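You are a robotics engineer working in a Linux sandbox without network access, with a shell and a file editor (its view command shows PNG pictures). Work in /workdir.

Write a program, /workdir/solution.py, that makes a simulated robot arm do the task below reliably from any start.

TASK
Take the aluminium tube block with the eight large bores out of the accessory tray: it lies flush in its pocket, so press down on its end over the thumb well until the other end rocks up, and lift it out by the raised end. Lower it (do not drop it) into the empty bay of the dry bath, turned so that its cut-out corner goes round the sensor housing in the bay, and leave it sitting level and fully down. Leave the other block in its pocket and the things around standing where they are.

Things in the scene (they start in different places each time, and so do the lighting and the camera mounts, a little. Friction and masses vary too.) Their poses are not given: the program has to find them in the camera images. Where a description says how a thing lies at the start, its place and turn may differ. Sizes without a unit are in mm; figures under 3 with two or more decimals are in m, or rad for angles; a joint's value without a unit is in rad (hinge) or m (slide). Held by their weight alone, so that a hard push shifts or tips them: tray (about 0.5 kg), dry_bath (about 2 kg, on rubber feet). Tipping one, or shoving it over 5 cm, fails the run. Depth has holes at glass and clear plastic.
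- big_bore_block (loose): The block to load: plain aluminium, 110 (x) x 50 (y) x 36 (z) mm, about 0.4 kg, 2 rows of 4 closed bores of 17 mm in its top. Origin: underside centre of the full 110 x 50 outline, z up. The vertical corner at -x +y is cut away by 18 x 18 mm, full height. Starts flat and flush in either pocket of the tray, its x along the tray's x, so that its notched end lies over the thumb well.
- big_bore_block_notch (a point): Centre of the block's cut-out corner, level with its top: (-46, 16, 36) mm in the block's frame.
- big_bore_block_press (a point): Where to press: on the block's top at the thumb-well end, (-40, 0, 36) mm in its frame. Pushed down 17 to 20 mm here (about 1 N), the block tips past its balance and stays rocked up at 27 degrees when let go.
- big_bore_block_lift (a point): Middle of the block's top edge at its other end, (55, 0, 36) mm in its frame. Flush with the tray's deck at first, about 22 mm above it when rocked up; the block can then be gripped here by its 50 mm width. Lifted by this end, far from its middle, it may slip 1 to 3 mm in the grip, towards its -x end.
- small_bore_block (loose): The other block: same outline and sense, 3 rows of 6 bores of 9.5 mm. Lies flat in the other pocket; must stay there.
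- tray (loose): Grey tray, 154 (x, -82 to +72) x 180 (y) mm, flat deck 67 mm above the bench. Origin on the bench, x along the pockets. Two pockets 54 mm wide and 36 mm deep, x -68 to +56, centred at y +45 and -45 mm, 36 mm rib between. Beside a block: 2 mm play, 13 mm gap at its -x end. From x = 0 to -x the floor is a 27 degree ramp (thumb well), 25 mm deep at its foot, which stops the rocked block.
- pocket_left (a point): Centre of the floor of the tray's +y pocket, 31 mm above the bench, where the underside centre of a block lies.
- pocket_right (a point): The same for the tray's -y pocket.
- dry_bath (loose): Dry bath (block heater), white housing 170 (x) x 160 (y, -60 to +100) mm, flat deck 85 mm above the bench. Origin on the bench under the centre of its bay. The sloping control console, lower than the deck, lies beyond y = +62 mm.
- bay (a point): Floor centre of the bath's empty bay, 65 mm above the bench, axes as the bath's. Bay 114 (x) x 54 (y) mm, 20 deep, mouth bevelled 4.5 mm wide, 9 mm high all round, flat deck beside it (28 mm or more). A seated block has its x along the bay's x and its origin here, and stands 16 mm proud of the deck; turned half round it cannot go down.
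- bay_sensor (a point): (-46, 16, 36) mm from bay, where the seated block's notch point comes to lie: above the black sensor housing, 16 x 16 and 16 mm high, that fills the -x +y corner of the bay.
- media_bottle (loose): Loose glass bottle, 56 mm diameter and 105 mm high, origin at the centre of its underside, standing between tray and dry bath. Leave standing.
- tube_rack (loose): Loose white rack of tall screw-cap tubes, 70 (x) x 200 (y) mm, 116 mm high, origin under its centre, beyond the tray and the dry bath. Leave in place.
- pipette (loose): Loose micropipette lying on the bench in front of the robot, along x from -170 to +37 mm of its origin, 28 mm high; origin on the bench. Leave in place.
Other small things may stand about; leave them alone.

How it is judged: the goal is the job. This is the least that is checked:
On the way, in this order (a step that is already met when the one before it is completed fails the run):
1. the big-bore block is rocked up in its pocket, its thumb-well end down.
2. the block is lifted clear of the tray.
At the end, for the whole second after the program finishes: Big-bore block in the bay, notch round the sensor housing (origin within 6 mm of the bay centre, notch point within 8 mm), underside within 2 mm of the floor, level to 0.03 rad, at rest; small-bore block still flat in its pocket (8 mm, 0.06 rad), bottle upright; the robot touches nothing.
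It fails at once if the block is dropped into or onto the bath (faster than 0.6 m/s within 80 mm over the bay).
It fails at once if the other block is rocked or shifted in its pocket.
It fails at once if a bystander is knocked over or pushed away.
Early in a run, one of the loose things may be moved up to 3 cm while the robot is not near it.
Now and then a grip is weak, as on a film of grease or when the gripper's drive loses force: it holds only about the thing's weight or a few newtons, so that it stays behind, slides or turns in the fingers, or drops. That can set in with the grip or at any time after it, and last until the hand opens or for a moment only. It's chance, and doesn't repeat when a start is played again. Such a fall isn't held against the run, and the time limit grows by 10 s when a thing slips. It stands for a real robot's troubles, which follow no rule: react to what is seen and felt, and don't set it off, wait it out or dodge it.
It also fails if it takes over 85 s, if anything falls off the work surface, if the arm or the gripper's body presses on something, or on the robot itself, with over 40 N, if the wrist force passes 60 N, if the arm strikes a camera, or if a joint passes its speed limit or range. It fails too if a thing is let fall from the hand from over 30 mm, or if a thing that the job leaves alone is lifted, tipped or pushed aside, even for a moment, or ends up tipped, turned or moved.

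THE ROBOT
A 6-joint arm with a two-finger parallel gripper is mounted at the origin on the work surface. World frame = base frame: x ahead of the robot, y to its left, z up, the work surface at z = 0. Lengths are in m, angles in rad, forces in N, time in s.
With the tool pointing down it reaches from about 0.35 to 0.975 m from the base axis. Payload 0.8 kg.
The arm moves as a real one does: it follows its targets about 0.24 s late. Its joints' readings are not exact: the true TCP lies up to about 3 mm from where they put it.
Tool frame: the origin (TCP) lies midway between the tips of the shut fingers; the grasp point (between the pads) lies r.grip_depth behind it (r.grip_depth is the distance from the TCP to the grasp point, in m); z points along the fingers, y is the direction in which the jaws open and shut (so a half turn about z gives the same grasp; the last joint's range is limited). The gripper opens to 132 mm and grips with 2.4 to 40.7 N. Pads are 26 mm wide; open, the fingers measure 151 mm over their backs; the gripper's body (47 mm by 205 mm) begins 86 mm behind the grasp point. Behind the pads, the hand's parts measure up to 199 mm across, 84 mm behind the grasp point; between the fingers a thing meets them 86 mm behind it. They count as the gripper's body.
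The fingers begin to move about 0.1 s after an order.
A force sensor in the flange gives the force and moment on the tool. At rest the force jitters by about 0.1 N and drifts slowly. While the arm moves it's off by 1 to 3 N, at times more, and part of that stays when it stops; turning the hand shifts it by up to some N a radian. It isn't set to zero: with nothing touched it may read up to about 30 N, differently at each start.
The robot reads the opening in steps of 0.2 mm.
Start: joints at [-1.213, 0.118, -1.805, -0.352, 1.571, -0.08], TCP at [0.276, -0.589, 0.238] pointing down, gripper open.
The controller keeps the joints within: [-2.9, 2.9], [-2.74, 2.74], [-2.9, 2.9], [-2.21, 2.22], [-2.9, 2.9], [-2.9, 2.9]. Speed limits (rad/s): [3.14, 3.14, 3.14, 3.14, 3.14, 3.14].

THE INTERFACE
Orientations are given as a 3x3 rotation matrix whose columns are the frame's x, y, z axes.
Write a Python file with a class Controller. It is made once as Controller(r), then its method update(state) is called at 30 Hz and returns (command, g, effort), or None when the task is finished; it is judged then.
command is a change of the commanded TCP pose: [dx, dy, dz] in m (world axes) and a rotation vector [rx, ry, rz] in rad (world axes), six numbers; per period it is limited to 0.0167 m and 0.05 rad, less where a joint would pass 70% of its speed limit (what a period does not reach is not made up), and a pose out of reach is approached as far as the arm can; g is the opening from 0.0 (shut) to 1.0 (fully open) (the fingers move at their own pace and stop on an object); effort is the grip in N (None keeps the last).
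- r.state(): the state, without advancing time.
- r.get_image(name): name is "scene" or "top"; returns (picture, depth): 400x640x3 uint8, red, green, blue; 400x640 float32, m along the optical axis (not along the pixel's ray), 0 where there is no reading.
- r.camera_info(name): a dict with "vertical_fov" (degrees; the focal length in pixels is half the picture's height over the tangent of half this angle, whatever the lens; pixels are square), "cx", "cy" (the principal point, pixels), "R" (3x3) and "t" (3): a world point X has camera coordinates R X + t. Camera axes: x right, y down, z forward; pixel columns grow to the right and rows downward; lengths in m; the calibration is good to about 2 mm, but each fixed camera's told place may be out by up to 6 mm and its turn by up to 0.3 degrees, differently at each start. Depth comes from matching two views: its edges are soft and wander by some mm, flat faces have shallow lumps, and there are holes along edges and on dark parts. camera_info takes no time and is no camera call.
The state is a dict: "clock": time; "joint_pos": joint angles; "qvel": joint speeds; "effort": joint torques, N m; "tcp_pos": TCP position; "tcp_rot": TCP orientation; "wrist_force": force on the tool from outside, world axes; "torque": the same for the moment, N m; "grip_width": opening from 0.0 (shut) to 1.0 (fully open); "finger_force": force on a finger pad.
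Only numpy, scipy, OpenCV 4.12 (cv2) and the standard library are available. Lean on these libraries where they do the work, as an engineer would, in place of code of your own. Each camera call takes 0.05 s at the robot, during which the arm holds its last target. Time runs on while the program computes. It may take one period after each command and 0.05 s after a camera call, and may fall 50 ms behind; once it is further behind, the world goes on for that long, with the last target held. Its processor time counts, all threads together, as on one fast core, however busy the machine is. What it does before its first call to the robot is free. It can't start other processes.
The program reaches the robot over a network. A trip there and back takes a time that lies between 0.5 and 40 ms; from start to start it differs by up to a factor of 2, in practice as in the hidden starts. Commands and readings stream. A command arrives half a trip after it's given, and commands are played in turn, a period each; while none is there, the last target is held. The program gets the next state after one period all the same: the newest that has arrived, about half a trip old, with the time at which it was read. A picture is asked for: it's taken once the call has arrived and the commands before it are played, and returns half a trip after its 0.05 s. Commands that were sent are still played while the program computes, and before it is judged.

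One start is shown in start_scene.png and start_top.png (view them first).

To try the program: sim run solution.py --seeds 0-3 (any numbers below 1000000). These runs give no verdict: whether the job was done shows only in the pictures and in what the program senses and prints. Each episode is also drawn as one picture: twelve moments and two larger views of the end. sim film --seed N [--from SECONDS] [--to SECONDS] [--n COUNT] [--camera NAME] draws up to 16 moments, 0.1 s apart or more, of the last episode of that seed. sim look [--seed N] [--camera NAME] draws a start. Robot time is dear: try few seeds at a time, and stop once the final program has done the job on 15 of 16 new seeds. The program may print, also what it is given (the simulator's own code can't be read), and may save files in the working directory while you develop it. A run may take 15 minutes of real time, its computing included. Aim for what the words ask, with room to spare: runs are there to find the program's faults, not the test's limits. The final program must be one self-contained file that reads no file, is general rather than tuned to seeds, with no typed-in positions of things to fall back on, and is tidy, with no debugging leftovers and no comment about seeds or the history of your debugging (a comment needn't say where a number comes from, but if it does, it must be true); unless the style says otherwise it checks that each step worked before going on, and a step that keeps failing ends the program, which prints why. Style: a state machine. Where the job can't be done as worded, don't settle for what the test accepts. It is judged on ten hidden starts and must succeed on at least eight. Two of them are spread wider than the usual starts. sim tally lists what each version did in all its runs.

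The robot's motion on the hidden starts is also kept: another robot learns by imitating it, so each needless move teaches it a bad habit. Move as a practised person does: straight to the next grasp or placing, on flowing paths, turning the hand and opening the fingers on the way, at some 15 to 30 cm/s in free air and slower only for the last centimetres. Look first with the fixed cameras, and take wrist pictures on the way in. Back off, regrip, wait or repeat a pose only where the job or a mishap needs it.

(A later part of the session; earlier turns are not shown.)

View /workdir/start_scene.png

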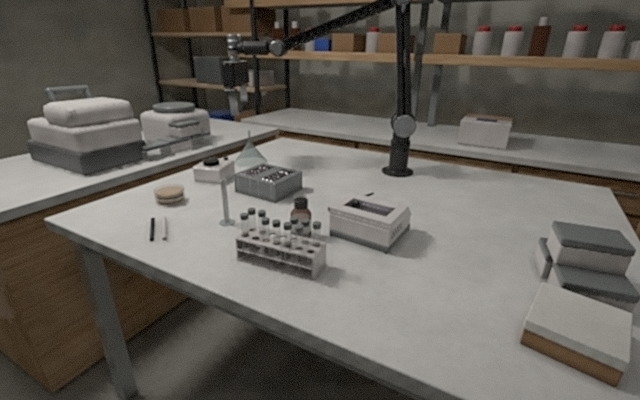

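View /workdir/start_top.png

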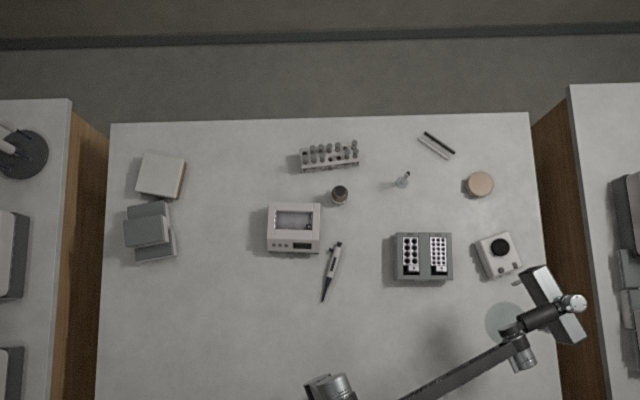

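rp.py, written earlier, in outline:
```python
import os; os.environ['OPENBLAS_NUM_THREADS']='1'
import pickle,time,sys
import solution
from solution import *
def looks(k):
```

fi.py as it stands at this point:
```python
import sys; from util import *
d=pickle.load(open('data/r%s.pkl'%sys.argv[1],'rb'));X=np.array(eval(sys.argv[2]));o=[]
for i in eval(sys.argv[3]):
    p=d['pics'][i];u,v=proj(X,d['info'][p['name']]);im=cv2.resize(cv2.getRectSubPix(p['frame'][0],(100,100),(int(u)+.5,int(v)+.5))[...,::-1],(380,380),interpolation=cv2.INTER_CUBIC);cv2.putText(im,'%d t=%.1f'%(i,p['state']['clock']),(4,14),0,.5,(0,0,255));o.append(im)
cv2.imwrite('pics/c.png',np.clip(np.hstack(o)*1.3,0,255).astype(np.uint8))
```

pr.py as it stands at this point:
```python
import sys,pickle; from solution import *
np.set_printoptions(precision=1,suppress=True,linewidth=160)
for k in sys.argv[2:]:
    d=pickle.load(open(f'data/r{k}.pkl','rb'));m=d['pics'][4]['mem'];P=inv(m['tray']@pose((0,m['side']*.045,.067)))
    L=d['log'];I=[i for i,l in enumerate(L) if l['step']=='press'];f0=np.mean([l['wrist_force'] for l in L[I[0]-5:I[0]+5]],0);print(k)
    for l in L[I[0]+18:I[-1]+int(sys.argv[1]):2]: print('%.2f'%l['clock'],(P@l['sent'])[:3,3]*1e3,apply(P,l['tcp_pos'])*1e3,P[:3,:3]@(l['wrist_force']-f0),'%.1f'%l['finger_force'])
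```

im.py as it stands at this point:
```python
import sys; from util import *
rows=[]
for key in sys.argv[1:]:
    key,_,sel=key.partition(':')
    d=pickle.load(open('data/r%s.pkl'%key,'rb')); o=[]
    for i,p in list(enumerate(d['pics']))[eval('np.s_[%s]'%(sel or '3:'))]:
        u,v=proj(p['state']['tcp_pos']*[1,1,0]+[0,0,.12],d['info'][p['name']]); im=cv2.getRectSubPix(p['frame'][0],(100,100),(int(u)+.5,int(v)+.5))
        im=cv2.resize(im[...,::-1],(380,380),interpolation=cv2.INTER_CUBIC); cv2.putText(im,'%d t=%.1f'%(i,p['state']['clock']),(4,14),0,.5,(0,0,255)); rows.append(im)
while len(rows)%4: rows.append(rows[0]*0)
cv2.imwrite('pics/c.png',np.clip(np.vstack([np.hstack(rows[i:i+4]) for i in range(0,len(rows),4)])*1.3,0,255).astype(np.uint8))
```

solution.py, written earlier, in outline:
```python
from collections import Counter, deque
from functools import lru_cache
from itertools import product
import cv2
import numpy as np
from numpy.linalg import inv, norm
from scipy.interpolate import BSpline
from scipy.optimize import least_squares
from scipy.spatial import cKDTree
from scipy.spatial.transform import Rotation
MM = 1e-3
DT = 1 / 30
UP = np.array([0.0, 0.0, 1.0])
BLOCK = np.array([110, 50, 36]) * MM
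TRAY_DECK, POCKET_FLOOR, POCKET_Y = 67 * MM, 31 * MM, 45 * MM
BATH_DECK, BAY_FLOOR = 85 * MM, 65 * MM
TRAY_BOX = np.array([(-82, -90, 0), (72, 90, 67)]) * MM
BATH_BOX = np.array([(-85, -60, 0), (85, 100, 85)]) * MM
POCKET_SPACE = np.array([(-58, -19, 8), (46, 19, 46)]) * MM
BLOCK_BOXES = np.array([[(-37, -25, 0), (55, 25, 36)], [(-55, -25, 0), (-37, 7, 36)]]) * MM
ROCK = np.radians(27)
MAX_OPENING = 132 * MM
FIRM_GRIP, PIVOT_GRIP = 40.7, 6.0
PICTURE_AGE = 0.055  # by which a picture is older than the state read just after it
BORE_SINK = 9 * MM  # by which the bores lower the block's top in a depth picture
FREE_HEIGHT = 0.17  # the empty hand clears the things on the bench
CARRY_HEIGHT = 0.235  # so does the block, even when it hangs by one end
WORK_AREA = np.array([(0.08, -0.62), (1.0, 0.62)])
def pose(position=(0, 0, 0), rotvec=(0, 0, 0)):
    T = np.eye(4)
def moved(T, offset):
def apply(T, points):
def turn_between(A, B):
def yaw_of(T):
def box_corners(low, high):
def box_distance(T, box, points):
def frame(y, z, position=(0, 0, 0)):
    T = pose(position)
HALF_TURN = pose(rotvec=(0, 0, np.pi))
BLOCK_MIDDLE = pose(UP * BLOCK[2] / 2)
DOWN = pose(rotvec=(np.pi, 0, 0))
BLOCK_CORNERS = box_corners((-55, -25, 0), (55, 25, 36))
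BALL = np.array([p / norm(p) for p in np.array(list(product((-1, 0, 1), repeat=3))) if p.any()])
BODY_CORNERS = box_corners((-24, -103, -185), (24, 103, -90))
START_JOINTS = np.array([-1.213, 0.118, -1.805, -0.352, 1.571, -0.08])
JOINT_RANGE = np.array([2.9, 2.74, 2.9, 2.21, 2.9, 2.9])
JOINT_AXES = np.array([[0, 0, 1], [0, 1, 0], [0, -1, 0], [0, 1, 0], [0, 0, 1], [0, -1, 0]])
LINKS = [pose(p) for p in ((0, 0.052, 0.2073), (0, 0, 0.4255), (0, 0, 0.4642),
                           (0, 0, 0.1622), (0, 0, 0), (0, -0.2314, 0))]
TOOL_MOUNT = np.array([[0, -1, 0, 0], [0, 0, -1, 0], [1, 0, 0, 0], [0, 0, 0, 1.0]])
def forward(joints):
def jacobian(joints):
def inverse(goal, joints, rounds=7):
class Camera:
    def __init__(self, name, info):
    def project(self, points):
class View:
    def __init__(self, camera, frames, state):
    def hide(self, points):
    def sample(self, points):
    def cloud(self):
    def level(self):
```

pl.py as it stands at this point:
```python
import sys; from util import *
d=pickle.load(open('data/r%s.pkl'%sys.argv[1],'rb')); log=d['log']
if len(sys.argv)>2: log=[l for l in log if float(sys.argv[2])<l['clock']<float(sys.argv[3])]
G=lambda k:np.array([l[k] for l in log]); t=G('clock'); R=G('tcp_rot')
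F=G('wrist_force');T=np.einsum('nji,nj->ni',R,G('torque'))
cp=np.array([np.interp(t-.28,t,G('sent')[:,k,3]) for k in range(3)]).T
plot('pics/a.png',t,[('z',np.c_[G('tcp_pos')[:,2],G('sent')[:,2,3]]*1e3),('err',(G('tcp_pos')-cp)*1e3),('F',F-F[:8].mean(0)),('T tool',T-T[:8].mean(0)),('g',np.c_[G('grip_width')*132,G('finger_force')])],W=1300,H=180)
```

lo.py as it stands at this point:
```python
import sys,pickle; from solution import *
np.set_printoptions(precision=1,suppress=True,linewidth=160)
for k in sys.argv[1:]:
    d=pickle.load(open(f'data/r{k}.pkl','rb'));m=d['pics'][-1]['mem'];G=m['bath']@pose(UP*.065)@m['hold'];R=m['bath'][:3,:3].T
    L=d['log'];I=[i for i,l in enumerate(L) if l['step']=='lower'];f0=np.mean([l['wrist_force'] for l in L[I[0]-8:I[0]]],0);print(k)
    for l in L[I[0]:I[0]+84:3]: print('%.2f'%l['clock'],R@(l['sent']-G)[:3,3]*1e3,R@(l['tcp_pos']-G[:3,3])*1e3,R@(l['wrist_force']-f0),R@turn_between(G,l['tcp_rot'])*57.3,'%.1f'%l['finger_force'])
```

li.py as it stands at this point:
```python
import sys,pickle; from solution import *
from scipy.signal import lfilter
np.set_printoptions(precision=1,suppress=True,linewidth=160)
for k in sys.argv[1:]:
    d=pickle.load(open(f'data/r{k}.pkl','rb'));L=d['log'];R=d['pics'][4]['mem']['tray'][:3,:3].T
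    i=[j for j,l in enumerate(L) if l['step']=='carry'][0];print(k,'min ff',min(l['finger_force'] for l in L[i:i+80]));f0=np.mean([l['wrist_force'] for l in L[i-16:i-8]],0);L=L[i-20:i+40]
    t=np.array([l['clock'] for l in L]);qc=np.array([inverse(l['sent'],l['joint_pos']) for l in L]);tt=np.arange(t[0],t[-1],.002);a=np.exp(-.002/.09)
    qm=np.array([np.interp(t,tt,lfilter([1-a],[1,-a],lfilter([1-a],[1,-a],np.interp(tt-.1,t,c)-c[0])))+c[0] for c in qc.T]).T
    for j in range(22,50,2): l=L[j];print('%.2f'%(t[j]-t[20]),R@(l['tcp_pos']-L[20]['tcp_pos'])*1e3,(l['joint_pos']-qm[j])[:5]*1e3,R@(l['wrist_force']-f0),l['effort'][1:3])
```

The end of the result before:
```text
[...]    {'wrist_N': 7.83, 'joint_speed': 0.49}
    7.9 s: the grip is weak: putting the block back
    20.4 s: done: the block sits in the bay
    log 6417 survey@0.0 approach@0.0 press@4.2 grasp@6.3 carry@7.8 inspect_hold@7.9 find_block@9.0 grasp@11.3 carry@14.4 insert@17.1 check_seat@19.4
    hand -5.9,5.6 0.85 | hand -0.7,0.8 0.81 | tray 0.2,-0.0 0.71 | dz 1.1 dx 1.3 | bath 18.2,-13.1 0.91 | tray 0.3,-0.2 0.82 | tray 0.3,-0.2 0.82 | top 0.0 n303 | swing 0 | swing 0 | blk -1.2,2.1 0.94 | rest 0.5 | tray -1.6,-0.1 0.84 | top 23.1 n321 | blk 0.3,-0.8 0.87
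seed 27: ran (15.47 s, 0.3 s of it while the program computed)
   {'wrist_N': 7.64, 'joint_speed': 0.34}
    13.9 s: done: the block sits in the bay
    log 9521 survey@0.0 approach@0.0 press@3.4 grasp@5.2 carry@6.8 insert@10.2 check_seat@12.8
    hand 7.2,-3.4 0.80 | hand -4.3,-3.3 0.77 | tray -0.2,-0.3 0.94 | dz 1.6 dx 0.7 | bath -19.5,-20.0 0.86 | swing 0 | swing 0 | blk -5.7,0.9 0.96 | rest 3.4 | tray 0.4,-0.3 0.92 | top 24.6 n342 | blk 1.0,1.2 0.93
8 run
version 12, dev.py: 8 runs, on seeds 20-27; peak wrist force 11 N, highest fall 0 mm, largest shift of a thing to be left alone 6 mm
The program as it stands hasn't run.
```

```bash
cd /workdir; cat > t16.py <<'E'
from rp import *
import glob
o=[];big=[]
for k in sorted(glob.glob('data/r*.pkl')):
    d=pickle.load(open(k,'rb'));P=d['pics'];c=Camera('top',d['info']['top']);v0=View(c,[p['frame'] for p in P[:2]],P[1]['state']);v0.level();r=[]
    for v in (v0,View(c,[P[3]['frame']],P[3]['state'])):
        H,sh=HAND_LOOK.find(v,[v.tcp],.018,.002,False);r+=[(H-v.tcp)[:2,3]*1e3,round(sh,2)]
    print(k,*r,r[2]-r[0],v.tcp[:2,3])
    x,y=np.meshgrid(np.arange(-40,40,.5),np.arange(-115,115,.5));g=v.sample(apply(H,np.dstack([x,y,-185+0*x])*MM))[0]
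    im=cv2.cvtColor(np.clip(g*1.3,0,255).astype(np.uint8),cv2.COLOR_GRAY2BGR);im[30:431:4,[37,123]]=(0,0,255);im[[30,430],37:124:4]=(0,0,255);cv2.putText(im,k[6:-4],(2,14),0,.5,(0,0,255));o.append(im)
while len(o)%11:o.append(o[0]*0)
cv2.imwrite('pics/a.png',np.vstack([np.hstack(o[i:i+11]) for i in range(0,len(o),11)]))
E
python3 t16.py; python3 fi.py 25979 .5,-.25,.12 0,3,4; python3 pr.py 4 25979 | cut -c1-90; cp data/r25979.pkl keep/
```

View /workdir/pics/a.png

View /workdir/pics/c.png

```text
data/r10093.pkl [7.48 3.27] 0.88 [5.95 4.41] 0.83 [-1.54  1.14] [ 0.58 -0.25]
data/r11270.pkl [-0.68  1.94] 0.8 [-0.45  4.38] 0.86 [0.22 2.45] [ 0.55 -0.21]
data/r12532.pkl [-4.74 -2.8 ] 0.79 [-10.36  -0.06] 0.69 [-5.62  2.75] [0.46 0.3 ]
data/r13557.pkl [-1.7  -0.04] 0.85 [-3.11  0.1 ] 0.67 [-1.41  0.15] [ 0.61 -0.17]
data/r16496.pkl [0.77 0.75] 0.84 [-0.83 -1.34] 0.84 [-1.6  -2.09] [0.59 0.18]
data/r1743.pkl [-1.77  1.92] 0.88 [-2.67  4.12] 0.86 [-0.9  2.2] [ 0.42 -0.22]
data/r21613.pkl [ 0.59 -2.22] 0.82 [-2.68  0.83] 0.78 [-3.27  3.05] [0.52 0.17]
data/r22036.pkl [ 5.12 -1.4 ] 0.87 [4.97 5.29] 0.73 [-0.15  6.68] [0.51 0.18]
data/r23842.pkl [-4.04  8.76] 0.85 [-6.95 11.43] 0.91 [-2.92  2.67] [ 0.4  -0.27]
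data/r25979.pkl [ 0.9  -5.29] 0.74 [-1.02 -3.69] 0.43 [-1.92  1.6 ] [ 0.57 -0.29]
data/r2662.pkl [ 3.02 -1.46] 0.85 [-0.99 -0.82] 0.87 [-4.02  0.64] [ 0.55 -0.13]
data/r28422.pkl [1.14 5.05] 0.88 [-1.18  3.75] 0.73 [-2.31 -1.3 ] [0.49 0.13]
data/r3161.pkl [6.08 6.78] 0.86 [5.77 8.58] 0.85 [-0.3  1.8] [0.58 0.25]
data/r35046.pkl [-2.14  7.03] 0.82 [-3.76  3.64] 0.82 [-1.62 -3.4 ] [0.54 0.11]
data/r39050.pkl [-1.58 -6.22] 0.8 [-2.35 -4.37] 0.8 [-0.77  1.84] [0.47 0.34]
data/r44140.pkl [ 5.61 -3.11] 0.85 [2.12 0.15] 0.84 [-3.49  3.25] [ 0.45 -0.05]
data/r6417.pkl [-7.52  2.95] 0.85 [-8.02  2.01] 0.81 [-0.49 -0.93] [0.46 0.18]
data/r6912.pkl [-2.09  9.02] 0.85 [-4.33 13.27] 0.68 [-2.24  4.25] [ 0.45 -0.25]
data/r6915.pkl [0.32 1.98] 0.82 [-7.51  1.36] 0.73 [-7.83 -0.62] [0.58 0.11]
data/r8919.pkl [4.7  2.73] 0.87 [4.11 2.8 ] 0.52 [-0.6   0.07] [0.56 0.21]
data/r9521.pkl [ 6.16 -5.05] 0.8 [ 1.75 -1.77] 0.77 [-4.41  3.28] [ 0.62 -0.14]
data/r9650.pkl [10.74  6.45] 0.87 [9.78 9.94] 0.81 [-0.96  3.49] [ 0.45 -0.24]
25979
3.80 [-27.4   0.    2.7] [-18.3   2.5  10.3] [ 0.2 -0.5  0.2] 0.0
3.87 [-30.    0.    1.9] [-20.5   1.7   8.3] [-0.5 -0.8  0.3] 0.0
3.93 [-32.6   0.    1.2] [-22.5   1.3   6.5] [ 0.4 -1.   0.2] 0.0
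4.00 [-35.1   0.    0.5] [-24.9   0.9   4.8] [ 0.4 -0.5 -0.2] 0.0
4.07 [-37.6   0.   -0.4] [-27.3   0.5   3. ] [ 0.6 -0.5 -0. ] 0.0
4.13 [-40.1   0.   -1.5] [-29.8   0.5   1.1] [ 0.5 -0.9 -0.3] 0.1
4.20 [-42.4   0.   -2.7] [-32.5   0.4  -1. ] [ 0.3 -1.3  0.2] 0.1
4.27 [-44.6   0.   -4.2] [-35.8   0.7  -3.3] [ 0.3 -0.9 -0.6] 0.0
4.33 [-46.5   0.   -6.1] [-38.7   0.8  -4.6] [-0.1 -0.5 -0.7] 0.0
4.40 [-48.    0.   -8.3] [-40.5   0.3  -4.5] [ 0.5 -0.7  0.2] 0.0
4.47 [-49.    0.  -10.8] [-42.4  -0.1  -4.7] [ 0.3 -0.9  0.1] 0.0
4.53 [-49.4   0.  -12.5] [-44.4  -0.1  -5.7] [0.5 0.5 0.2] 0.0
4.60 [-49.5  -0.  -13.6] [-46.1  -0.1  -7.1] [ 0.6 -0.6 -0.6] 0.0
4.67 [-49.7   0.  -14.8] [-46.3   0.   -7.5] [ 0.5 -0.8 -0.3] 0.2
4.73 [-49.8  -0.  -16. ] [-46.4  -0.   -7.7] [ 1.  -0.5  0.4] 0.4
4.80 [-49.9   0.  -17.2] [-46.4  -0.1  -7.9] [ 1.3 -0.3  0.8] 0.5
4.87 [-46.3  -0.2  -5.5] [-46.3  -0.2  -8. ] [ 1.3 -0.2  0.9] 0.5
4.93 [-45.9  -0.1  -2.5] [-46.3  -0.4  -9.1] [ 1.4 -0.7  1.5] 0.8
```

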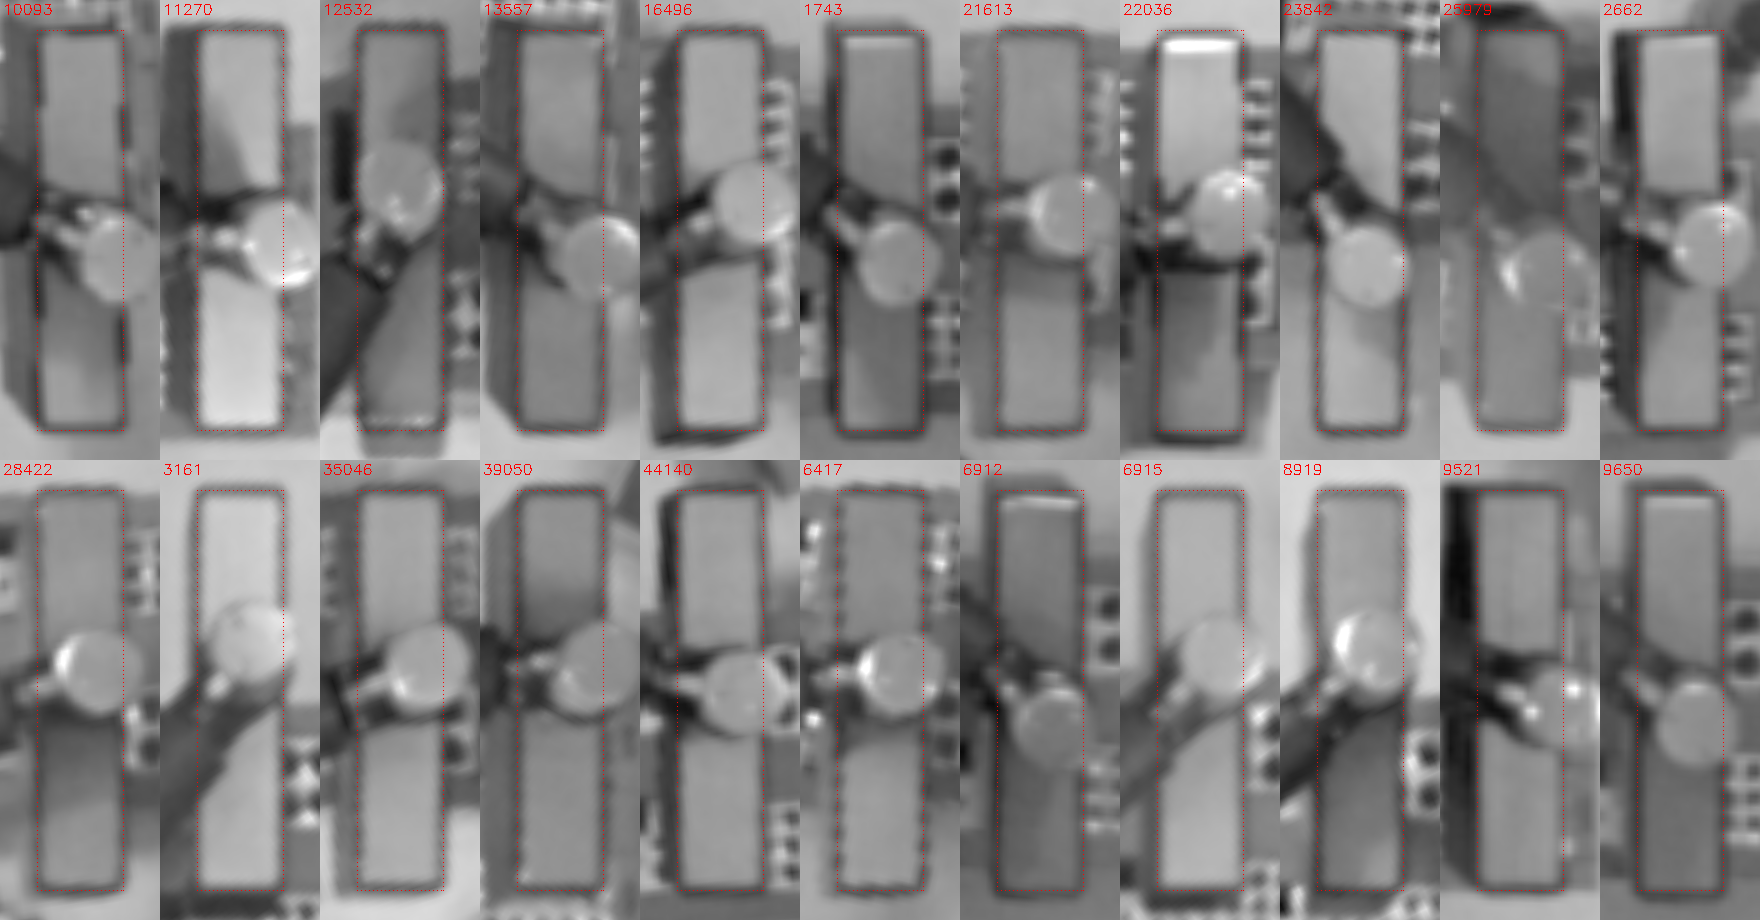

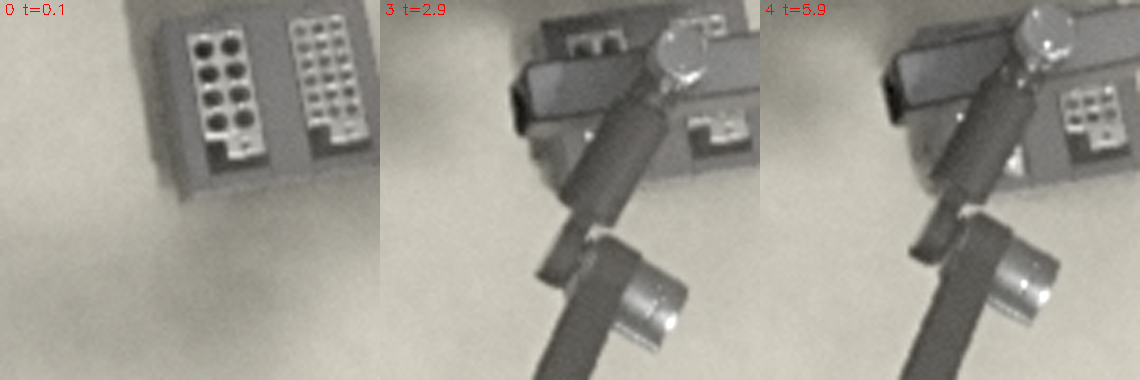

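```bash
cd /workdir; cat > t17.py <<'E'
from rp import *
import glob
B={s:tray_pattern(s,rectangle(-33,52,-82,82)) for s in (1,-1)}
for k in sorted(glob.glob('data/r*.pkl')):
    d=pickle.load(open(k,'rb'));P=d['pics'];c=Camera('top',d['info']['top']);c.place=P[3]['place']['top'];v=View(c,[p['frame'] for p in P[:2]],P[1]['state']);m=P[3]['mem']
    T,s=B[m['side']].refine(v,m['tray']);print(k,(inv(m['tray'])@T)[:2,3]*1e3,TRAY_LOOKS[m['side']].scores(v,[m['tray']]),BATH_LOOK.scores(v,[m['bath']]),end=' ; ')
E
python3 t17.py; echo; sed -i 's/L\[I\[0\]:I\[0\]+84:3\]/L[I[0]+21:I[0]+72:3]/' lo.py; python3 lo.py 6915 9521 6912
```

```text
data/r10093.pkl [-0.35  0.03] [0.9] [0.95] ; data/r11270.pkl [ 0.46 -0.06] [0.92] [0.88] ; data/r12532.pkl [0.   0.05] [0.88] [0.95] ; data/r13557.pkl [0.16 0.11] [0.93] [0.86] ; data/r16496.pkl [ 0.27 -0.06] [0.94] [0.79] ; data/r1743.pkl [-0.07  0.04] [0.94] [0.95] ; data/r21613.pkl [ 0.26 -0.16] [0.9] [0.92] ; data/r22036.pkl [ 0.12 -0.01] [0.92] [0.96] ; data/r23842.pkl [-0.2  -0.04] [0.94] [0.92] ; data/r25979.pkl [0.18 0.04] [0.91] [0.93] ; data/r2662.pkl [0.06 0.02] [0.9] [0.89] ; data/r28422.pkl [0.11 0.05] [0.9] [0.92] ; data/r3161.pkl [0.25 0.13] [0.94] [0.94] ; data/r35046.pkl [ 0.05 -0.05] [0.9] [0.86] ; data/r39050.pkl [ 0.01 -0.02] [0.93] [0.86] ; data/r44140.pkl [0.12 0.07] [0.95] [0.83] ; data/r6417.pkl [-0.03 -0.06] [0.88] [0.9] ; data/r6912.pkl [0.27 0.22] [0.9] [0.82] ; data/r6915.pkl [ 0.05 -0.12] [0.95] [0.87] ; data/r8919.pkl [0.01 0.18] [0.93] [0.93] ; data/r9521.pkl [0.16 0.01] [0.95] [0.84] ; data/r9650.pkl [0.21 0.02] [0.93] [0.92] ; 
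Traceback (most recent call last):
  File "/workdir/lo.py", line 5, in <module>
    L=d['log'];I=[i for i,l in enumerate(L) if l['step']=='lower'];f0=np.mean([l['wrist_force'] for l in L[I[0]-8:I[0]]],0);print(k)
                                                                                                           ~^^^
IndexError: list index out of range
```

```bash
cd /workdir; sed -i "s/=='lower'/=='insert'/; s/;print(k)$/;print(k,m['hold'][:3,3]*1e3);G[:2,3]=L[I[0]+10]['sent'][:2,3]/" lo.py; python3 lo.py 6915 9521 6912
```

```text
6915 [26.4  0.  29. ]
12.28 [ 0.   0.  12.4] [ 1.2 -1.2 20.9] [0.6 0.1 0.1] [-0.  -0.   0.2] 40.7
12.38 [ 0.   0.  10.2] [ 0.7 -0.7 17.9] [-0.5  0.1 -0.3] [0.  0.  0.1] 40.7
12.47 [0.  0.  8.3] [ 0.4 -0.5 15.1] [-0.2  0.2  0.3] [-0.  -0.   0.1] 40.7
12.57 [0.  0.  6.6] [ 0.2 -0.2 12.6] [-0.1  0.2  0.3] [-0.  0.  0.] 40.7
12.68 [0.  0.  5.1] [-0.  -0.1 10.5] [-0.1 -0.  -0. ] [-0.  0.  0.] 40.7
12.78 [0.  0.  3.8] [-0.1  0.1  8.5] [-0.1 -0.1  0.4] [-0.  0. -0.] 40.7
12.88 [0.  0.  2.5] [-0.1  0.1  6.8] [-0.2  0.1  0.6] [-0.  0. -0.] 40.7
12.97 [0.  0.  1.2] [-0.1  0.1  5.3] [-0.  -0.1 -0.2] [-0.  0. -0.] 40.7
13.07 [ 0.   0.  -0.1] [-0.9 -0.1  5. ] [-0.1  0.3  1.1] [-0.   0.2  0. ] 40.7
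13.18 [ 0.1  0.  -1.1] [-1.7 -0.4  4.9] [0.9 0.4 2.8] [-0.   0.4  0. ] 40.7
13.28 [-2.5 -0.7  4.3] [-2.5 -0.7  4.8] [1.  0.3 4.6] [-0.   0.6  0. ] 40.7
13.38 [-2.5 -0.7  4.3] [-2.9 -0.8  4.7] [0.8 0.7 6.8] [-0.   0.8 -0. ] 40.7
13.47 [-2.5 -0.7  4.3] [-1.8 -0.6  2.7] [ 0.3 -0.   3.7] [-0.2  0.3 -0.4] 0.0
13.57 [-2.5 -0.7  4.3] [-1.6  0.2  1.5] [-0.   0.2  4.2] [ 0.   0.1 -0.3] 0.0
13.68 [-2.5 -0.7  4.3] [-1.   0.9  0.6] [-0.2  0.5  3.9] [ 0.2 -0.2 -0.2] 0.0
13.78 [-2.3 -0.7  4.8] [-1.5  0.8  1.8] [-0.2  0.2  4.3] [ 0.2 -0.1 -0.1] 0.0
13.88 [ 0.3 -0.7  9.6] [-1.1  0.9  1.8] [0.5 0.1 3.6] [ 0.2 -0.2 -0.1] 0.0
9521 [28.6  0.  27.8]
10.93 [ 0.   0.  12.5] [ 0.3 -0.5 22.2] [0.4 0.2 0.7] [-0.1 -0.   0. ] 40.7
11.03 [ 0.   0.  10.4] [-0.   0.1 18.3] [0.3 0.4 0.3] [-0.  0.  0.] 40.7
11.13 [0.  0.  8.5] [ 0.  -0.  15.4] [0.1 0.2 1.1] [-0.  0.  0.] 40.7
11.23 [0.  0.  6.8] [-0.4 -0.4 13.2] [-0.3  0.1  1.2] [-0.1  0.1  0.1] 40.7
11.33 [0.  0.  5.3] [-1.  -0.9 10.8] [-0.2  0.6  1. ] [-0.1  0.1 -0. ] 40.7
11.43 [0. 0. 4.] [-1.4 -1.7  8.7] [0.2 0.7 1.2] [-0.  -0.  -0.3] 40.7
11.53 [0. 0. 3.] [-1.3 -2.5  8.1] [-0.2  0.8  2.9] [-0.2 -0.  -0.4] 40.7
11.63 [-0.2  0.2  2.5] [-1.  -2.3  7.3] [-0.9  1.   4.2] [-0.6  0.1 -0.4] 40.7
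11.73 [-0.3  0.3  2.3] [-0.3 -2.2  6.7] [-0.6  0.6  5.2] [-0.7  0.2 -0.1] 40.7
11.83 [-0.5  0.5  2.5] [-0.1 -2.1  6.2] [-0.7  1.2  6.3] [-0.7  0.2  0. ] 40.7
11.93 [-0.7  0.7  3. ] [ 0.  -2.1  5.9] [-0.5  1.3  6.8] [-0.8  0.2  0.2] 40.7
12.03 [-0.8  0.8  3.6] [ 0.1 -1.7  5.5] [-0.7  0.5  7.2] [-0.9  0.4  0.4] 40.7
12.13 [-1.   0.9  4.3] [ 0.1 -1.7  5.5] [-0.8  0.5  8.2] [-0.8  0.3  0.4] 40.7
12.23 [-1.1  1.   4.9] [ 0.1 -1.8  5.2] [-0.2  0.   8.3] [-0.6  0.1  0.4] 40.7
12.33 [ 0.1 -1.8  4.5] [ 0.2 -1.6  5. ] [ 0.3 -0.1  8. ] [-0.3 -0.   0.6] 40.7
12.43 [ 0.1 -1.8  4.5] [ 0.  -1.3  4.9] [ 0.8 -0.3  7.7] [-0.2  0.   0.7] 40.7
12.53 [ 0.1 -1.8  4.5] [ 0.   6.5 -0.2] [-0.5  2.7  7.9] [ 1.7 -0.7 -0.6] 2.9
6912 [28.   0.  27.9]
10.53 [ 0.   0.  12.4] [-0.3  0.  21.2] [-0.5 -0.2 -0.3] [-0.  0.  0.] 40.7
10.63 [ 0.   0.  10.2] [-0.2 -0.  18. ] [0.3 0.2 0.3] [-0.  0.  0.] 40.7
10.73 [0.  0.  8.3] [-0.   0.1 15.2] [0.5 0.4 0.4] [-0.  0.  0.] 40.7
10.83 [0.  0.  6.6] [-0.   0.  12.7] [ 0.5  0.1 -0.1] [-0.  0.  0.] 40.7
10.93 [0. 0. 5.] [ 0.4  0.  10.7] [ 1.  -0.3  0.4] [-0.  -0.1  0.1] 40.7
11.03 [0.  0.  3.7] [0.8 0.  9.2] [1.1 0.4 0.3] [-0.1 -0.1  0.2] 40.7
11.13 [0.  0.  2.4] [0.8 1.2 6.8] [0.8 0.  0.2] [ 0.1 -0.1  0.2] 40.7
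11.23 [0.  0.  1.1] [0.8 1.2 5.4] [0.4 0.5 1.5] [ 0.1 -0.1  0.2] 40.7
11.33 [-0.1  0.1  0.2] [1.4 0.2 5.3] [-0.4  0.5  3.2] [-0.1 -0.1  0.3] 40.7
11.43 [-0.2  0.3  0.1] [ 1.9 -0.4  5.2] [-0.9  1.2  5.7] [-0.2 -0.2  0.3] 40.7
11.53 [-0.5  0.6  0.7] [ 2.3 -1.   5.1] [-1.4  1.5  9.1] [-0.3 -0.3  0.3] 40.7
11.63 [-0.8  0.9  1.4] [ 2.4 -1.2  4.9] [-1.7  2.  11. ] [-0.3 -0.3  0.4] 40.7
11.73 [-1.1  1.4  2. ] [ 2.4 -1.2  4.9] [-1.8  2.1 11.5] [-0.4 -0.3  0.4] 40.7
11.83 [ 2.1 -1.7  3.4] [ 1.7 -1.7  3.7] [ 1.4 -0.1  6.2] [-0.7 -0.2  0.2] 6.0
11.93 [ 2.1 -1.7  3.4] [ 1.4 -1.6  3.7] [ 1.3 -0.3  7.4] [-0.7 -0.2  0.1] 40.7
12.03 [ 2.1 -1.7  3.4] [-2.   1.8 -0.1] [-0.9  0.3  2.5] [0.1 0.4 0. ] 0.0
12.13 [ 2.1 -1.7  3.4] [-0.6  0.2  0.9] [0.8 1.2 4.3] [ 0.   0.1 -0.4] 0.0
```

```bash
cd /workdir; cat > cp.py <<'E'
import sys,pickle; from solution import *
np.set_printoptions(precision=1,suppress=True,linewidth=200)
for k in sys.argv[1:]:
    d=pickle.load(open(f'data/r{k}.pkl','rb'));m=[p['mem'] for p in d['pics'] if p['mem']['hold'] is not None][0];R=m['bath'][:3,:3].T
    L=d['log'];I=[i for i,l in enumerate(L) if l['step']=='insert'];W=np.array([np.r_[l['wrist_force'],l['torque']] for l in L]);w0=W[I[0]+10:I[0]+20].mean(0);o=[]
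    for i in range(I[0]+20,I[0]+75,3):
        l=L[i];w=W[i-1:i+2].mean(0)-w0
        if L[i+1]['finger_force']<30: break
        if w[2]>1:
            T=pose(l['tcp_pos']);T[:3,:3]=l['tcp_rot'];r=apply(T,(0,0,-.195))-(T@inv(m['hold']))[:3,3];F=R@w[:3];M=R@(w[3:]+np.cross(r,w[:3]));o.append('Fz%.1f@(%.0f,%.0f)Mz%.2f'%(F[2],-M[1]/F[2]*1e3,M[0]/F[2]*1e3,M[2]))
    print(k,'depth %.1f'%(41.9-m['hold'][2,3]*1e3),*o)
E
python3 cp.py 6915 9521 6912 25979 3161 13557 16496 12532 23842; sim film --seed 27 --from 10.3 --to 12.8 --n 4; python3 im.py 9521:5:9 6912:5:9
```

View /workdir/pics/c.png

```text
6915 depth 12.9 Fz2.3@(29,4)Mz0.02 Fz4.0@(36,17)Mz0.01 Fz6.0@(51,13)Mz0.02
9521 depth 14.1 Fz2.0@(-43,14)Mz-0.02 Fz3.2@(-32,-8)Mz0.01 Fz4.1@(-61,-0)Mz-0.01 Fz5.4@(-56,4)Mz-0.04 Fz6.3@(-60,5)Mz-0.09 Fz6.5@(-71,5)Mz-0.11 Fz7.5@(-50,0)Mz-0.06 Fz7.9@(-43,-2)Mz-0.00 Fz7.7@(-50,-7)Mz0.02 Fz7.6@(-57,-6)Mz0.06
6912 depth 14.0 Fz2.7@(59,40)Mz-0.00 Fz5.1@(46,33)Mz0.01 Fz8.0@(51,24)Mz0.05 Fz10.4@(44,25)Mz0.06 Fz11.5@(46,23)Mz0.08
25979 depth 13.8 Fz2.0@(37,7)Mz0.14 Fz4.6@(28,-3)Mz0.37 Fz5.2@(34,4)Mz0.44 Fz3.1@(8,63)Mz0.07 Fz5.2@(21,44)Mz0.10 Fz7.4@(25,31)Mz0.13 Fz8.5@(30,31)Mz0.10 Fz8.3@(31,27)Mz0.07 Fz9.6@(34,27)Mz0.05 Fz9.7@(35,24)Mz0.06 Fz9.5@(28,23)Mz0.06 Fz9.2@(30,18)Mz0.05
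3161 depth 13.7 Fz1.5@(92,-75)Mz0.05 Fz2.9@(45,-30)Mz0.05
13557 depth 13.7 Fz2.2@(8,12)Mz0.00 Fz4.2@(43,27)Mz-0.01
16496 depth 13.7 Fz1.5@(-3,58)Mz-0.05 Fz3.1@(35,14)Mz-0.01
12532 depth 11.8 Fz1.3@(-5,-42)Mz0.05 Fz2.8@(23,5)Mz0.04 Fz6.7@(22,20)Mz-0.01
23842 depth 12.3 Fz2.2@(35,-16)Mz0.08 Fz2.4@(28,15)Mz0.05 Fz5.2@(46,11)Mz0.11
picture: /workdir/pics/part_1_27.png
```

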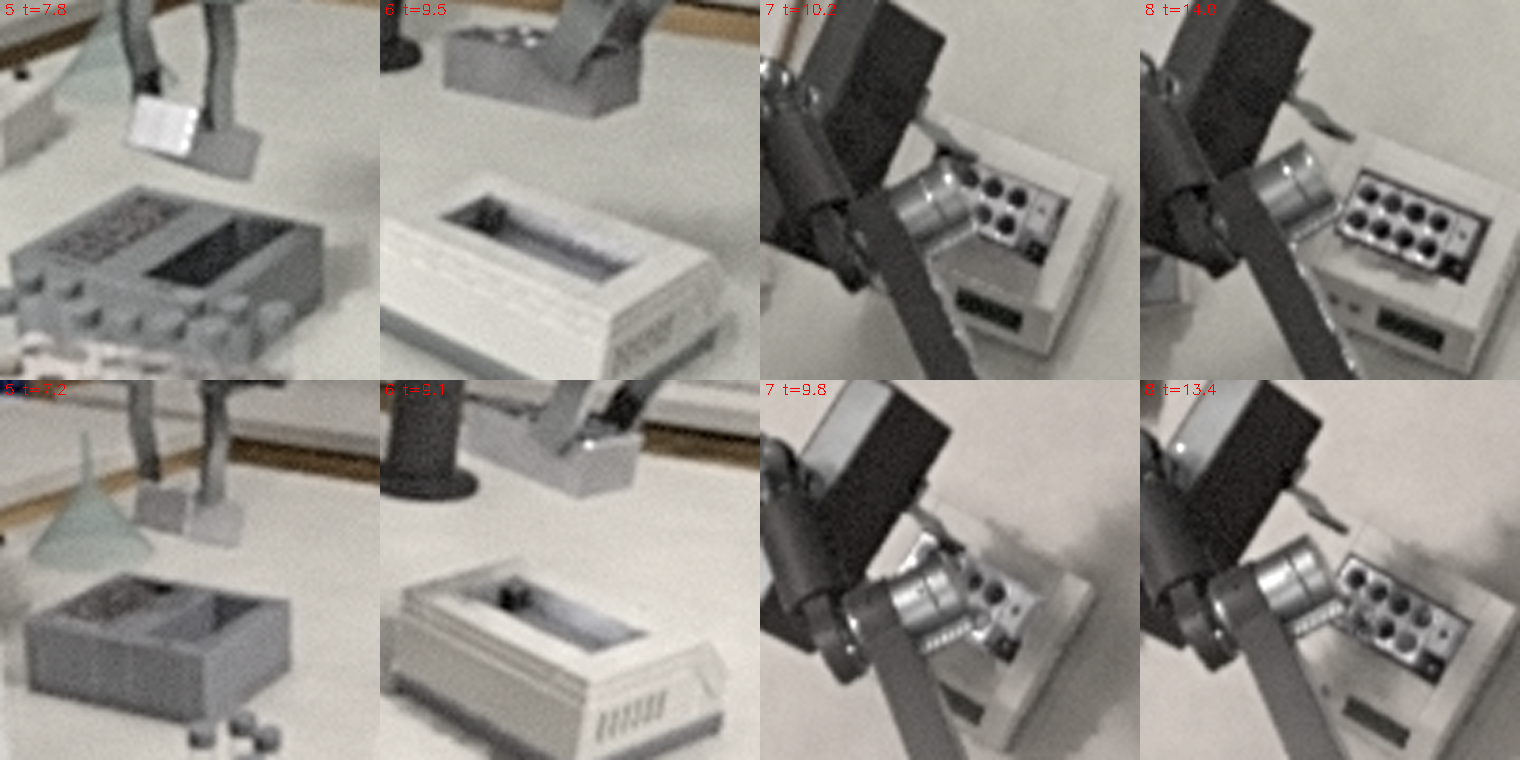

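```bash
cd /workdir; sed -i "s/range(22,50,2)/range(10,44,2)/; s/l\['effort'\]\[1:3\])/'w %.1f'%(l['grip_width']*132))/; s/L\[i-16:i-8\]/L[i-20:i-12]/" li.py; python3 li.py 6915 9521 6912; python3 - <<'E'
import pickle,numpy as np
for k in (6915,9521,6912,3161,13557,16496):
    L=[l for l in pickle.load(open(f'data/r{k}.pkl','rb'))['log'] if l['step'] in('carry','insert')];w=[round(l['grip_width']*132,1) for l in L]
    print(k,[(round(L[i]['clock'],1),w[i]) for i in range(len(w)) if (i==0 or w[i]!=w[i-1]) and w[i]<51])
E
```

```text
6915 min ff 40.68494439125061
-0.33 [ 2.4 -4.9  1.3] [ 0.8 -3.5 -1.7  3.4 -8.6] [ 1.   0.  -0.1] w 76.0
-0.27 [-0.3 -1.   0.6] [ 2.6 -2.2 -1.   2.4  7.5] [-0.1  1.1 -0.6] w 75.6
-0.20 [ 0.4 -1.3  0.2] [ 5.4 -1.4 -0.5  1.6 -2.9] [-0.1 -0.4 -1. ] w 67.6
-0.13 [ 0.2 -0.8 -0. ] [ 5.1 -1.  -0.2  1.3  0.3] [ 0.  -0.  -0.8] w 55.4
-0.07 [-0.  -0.1 -0. ] [ 3.9 -0.8  0.3  1.3  6.4] [-0.4  0.1 -0.3] w 49.3
0.00 [0. 0. 0.] [ 4.7 -0.8  0.3  1.   4.5] [-0.6 -0.1  0.2] w 49.3
0.07 [-0.  0. -0.] [ 5.6 -0.7  0.3  0.8  2.6] [-0.4 -0.1  0.2] w 49.3
0.13 [ 0.  -0.  -0.1] [ 4.7 -0.8  0.1  0.7  4.3] [-0.9 -0.1  0.1] w 49.3
0.20 [ 0.2 -0.1 -0.1] [ 4.2 -0.5 -0.6  0.6  5.2] [-1.4 -0.2 -0. ] w 49.3
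0.27 [ 0.2 -0.  -0. ] [ 3.6  0.4 -2.4  0.6  6.8] [-1.3 -0.  -1.9] w 49.3
0.33 [ 0.5 -0.3  0.2] [ 3.3  3.4 -4.2  1.5  6.6] [-1.   0.2 -3.9] w 49.3
0.40 [ 2.6 -1.9  1.8] [ 2.2  8.6 -5.4  1.8  0. ] [ 0.1  1.1 -6.3] w 49.3
0.47 [ 4.2 -2.   7.4] [ 0.5 10.9 -6.6  2.4  2.1] [ 0.5  1.  -5.9] w 49.3
0.53 [ 7.5 -1.7 18.1] [ 0.9 11.2 -5.9  0.8 -3.3] [ 0.7  1.2 -4.9] w 49.3
0.60 [11.4 -1.8 31.6] [-0.5 11.2 -5.3 -0.7 -6.6] [ 1.   0.5 -5.4] w 49.3
0.67 [14.1 -2.  46.6] [-1.9 11.2 -5.3 -1.3 -6.9] [ 1.4  0.3 -4.6] w 49.3
0.73 [16.2 -2.2 62.9] [-3.1 11.3 -5.7 -1.8 -7.1] [ 1.2  1.9 -4.7] w 49.3
9521 min ff 40.68255364894867
-0.33 [-1.4 -0.5  1.2] [-0.6 -3.7 -2.1  2.4  1.2] [-0.1  0.8 -0.6] w 76.0
-0.27 [-0.9 -0.3  0.4] [-0.1 -2.2 -1.4  1.7  1. ] [-0.1  0.7 -0.1] w 73.7
-0.20 [-0.4 -0.3  0.2] [ 0.3 -1.4 -0.7  1.1  0.6] [-0.4  0.5 -0.2] w 63.2
-0.13 [-0.1 -0.2  0. ] [ 0.4 -1.  -0.3  0.8  0.7] [-1.4 -1.1  0.8] w 50.5
-0.07 [-0. -0.  0.] [ 0.8 -1.  -0.2  1.   0.7] [-1.   0.7  0.8] w 49.5
0.00 [0. 0. 0.] [ 0.8 -0.9 -0.1  1.1  0.7] [-1.2  0.9  1.2] w 49.5
0.07 [ 0. -0. -0.] [ 0.9 -0.9 -0.   1.1  0.5] [-1.5  1.   1.2] w 49.5
0.13 [ 0.1 -0.  -0. ] [ 0.8 -0.9 -0.1  1.   0.6] [-1.7  1.2  1.5] w 49.5
0.20 [ 0.2  0.  -0.1] [ 1.  -0.5 -0.9  0.3  0.5] [-1.8  1.4  0.9] w 49.5
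0.27 [ 0.3 -0.  -0.1] [ 1.1  0.3 -3.1 -0.8 -0.3] [-2.2  1.3 -0.6] w 49.5
0.33 [ 0.3 -0.   0.1] [ 0.8  2.8 -5.5 -0.6 -0.6] [-0.9  0.6 -3.2] w 49.5
0.40 [ 1.3 -0.4  1.9] [ 0.3  7.3 -6.7 -1.2 -1. ] [-0.6  1.2 -3.5] w 49.5
0.47 [ 2.9 -0.8  6.7] [-0.4 11.6 -7.  -1.5 -0.2] [-0.6  0.3 -4.4] w 49.5
0.53 [ 5.3 -1.5 16. ] [-1.1 13.1 -7.2 -2.8  0.4] [-0.1  1.2 -4.3] w 49.5
0.60 [ 8.6 -1.8 29.1] [-1.3 13.6 -6.7 -5.2  1.7] [ 0.8  1.1 -3.8] w 49.5
0.67 [11.2 -1.9 44.3] [-0.7 13.9 -6.5 -6.7  1.3] [-0.5  1.3 -4.1] w 49.5
0.73 [13.1 -1.8 60.6] [-0.1 14.1 -6.7 -7.8  0.3] [ 0.   1.1 -3.2] w 49.5
6912 min ff 40.67924737930298
-0.33 [-2.  -1.1  1.4] [-3.6 -3.9 -1.6  3.3 -2.2] [ 0.2  0.1 -0.1] w 76.0
-0.27 [-2.3 -2.4  0.7] [-3.8 -2.4 -1.   2.1 -7.5] [-0.2 -0.3  0.4] w 73.7
-0.20 [-1.5 -2.   0.4] [-3.9 -1.5 -0.5  1.4 -3.7] [-0.3 -0.9  0.1] w 63.2
-0.13 [-0.3 -0.3  0.1] [-3.4 -1.3 -0.3  2.1  4.1] [ 0.7 -0.9 -1. ] w 50.5
-0.07 [-0.1  0.   0. ] [-1.8 -1.1 -0.3  1.6  1.9] [-1.4 -0.8  1.1] w 49.3
0.00 [0. 0. 0.] [-1.3 -1.  -0.3  1.2  0.6] [-1.6 -0.7  1.4] w 49.3
0.07 [ 0.1  0.1 -0. ] [-0.6 -0.9 -0.3  1.  -0.5] [-1.2 -0.7  1.8] w 49.3
0.13 [ 0.1  0.1 -0. ] [-0.3 -0.9 -0.5  0.7 -1.3] [-1.7 -0.4  2. ] w 49.3
0.20 [ 0.2  0.1 -0.1] [ 0.1 -0.6 -1.1  0.6 -2.1] [-2.1 -0.4  1.5] w 49.3
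0.27 [ 0.2  0.1 -0. ] [ 0.2  0.5 -3.2 -0.5 -3.3] [-2.  -0.3 -0.2] w 49.3
0.33 [0.1 0.  0.1] [ 0.2  4.1 -5.4 -0.5 -5.1] [-1.  -1.2 -3.5] w 49.3
0.40 [1.  0.9 1.5] [-1.5  9.5 -7.2 -0.1  1.9] [ 0.4 -0.7 -5.2] w 49.3
0.47 [2.9 1.  7.5] [-3.3 11.7 -8.6 -1.   8.4] [ 0.6 -0.4 -5.5] w 49.3
0.53 [ 6.1 -0.5 18.4] [-2.7 12.3 -7.7 -4.3  6.2] [-0.1 -0.7 -4.3] w 49.3
0.60 [ 9.5 -1.  31.7] [-2.6 12.9 -7.  -6.5  9. ] [-0.9 -0.7 -5.8] w 49.3
0.67 [11.7 -1.  46.1] [-2.  13.3 -7.7 -7.5  9.1] [-0.2 -0.7 -6. ] w 49.3
0.73 [13.1 -1.3 62. ] [-1.9 13.6 -8.7 -8.4  8.6] [ 0.6 -0.3 -3.8] w 49.3
6915 [(7.6, 49.3), (13.4, 49.5)]
9521 [(6.8, 49.5)]
6912 [(6.2, 49.3), (11.8, 49.7), (11.9, 49.3)]
3161 [(7.8, 49.5), (13.2, 49.7)]
13557 [(6.6, 49.5), (11.9, 49.7)]
16496 [(7.4, 49.5), (12.8, 49.7)]
```

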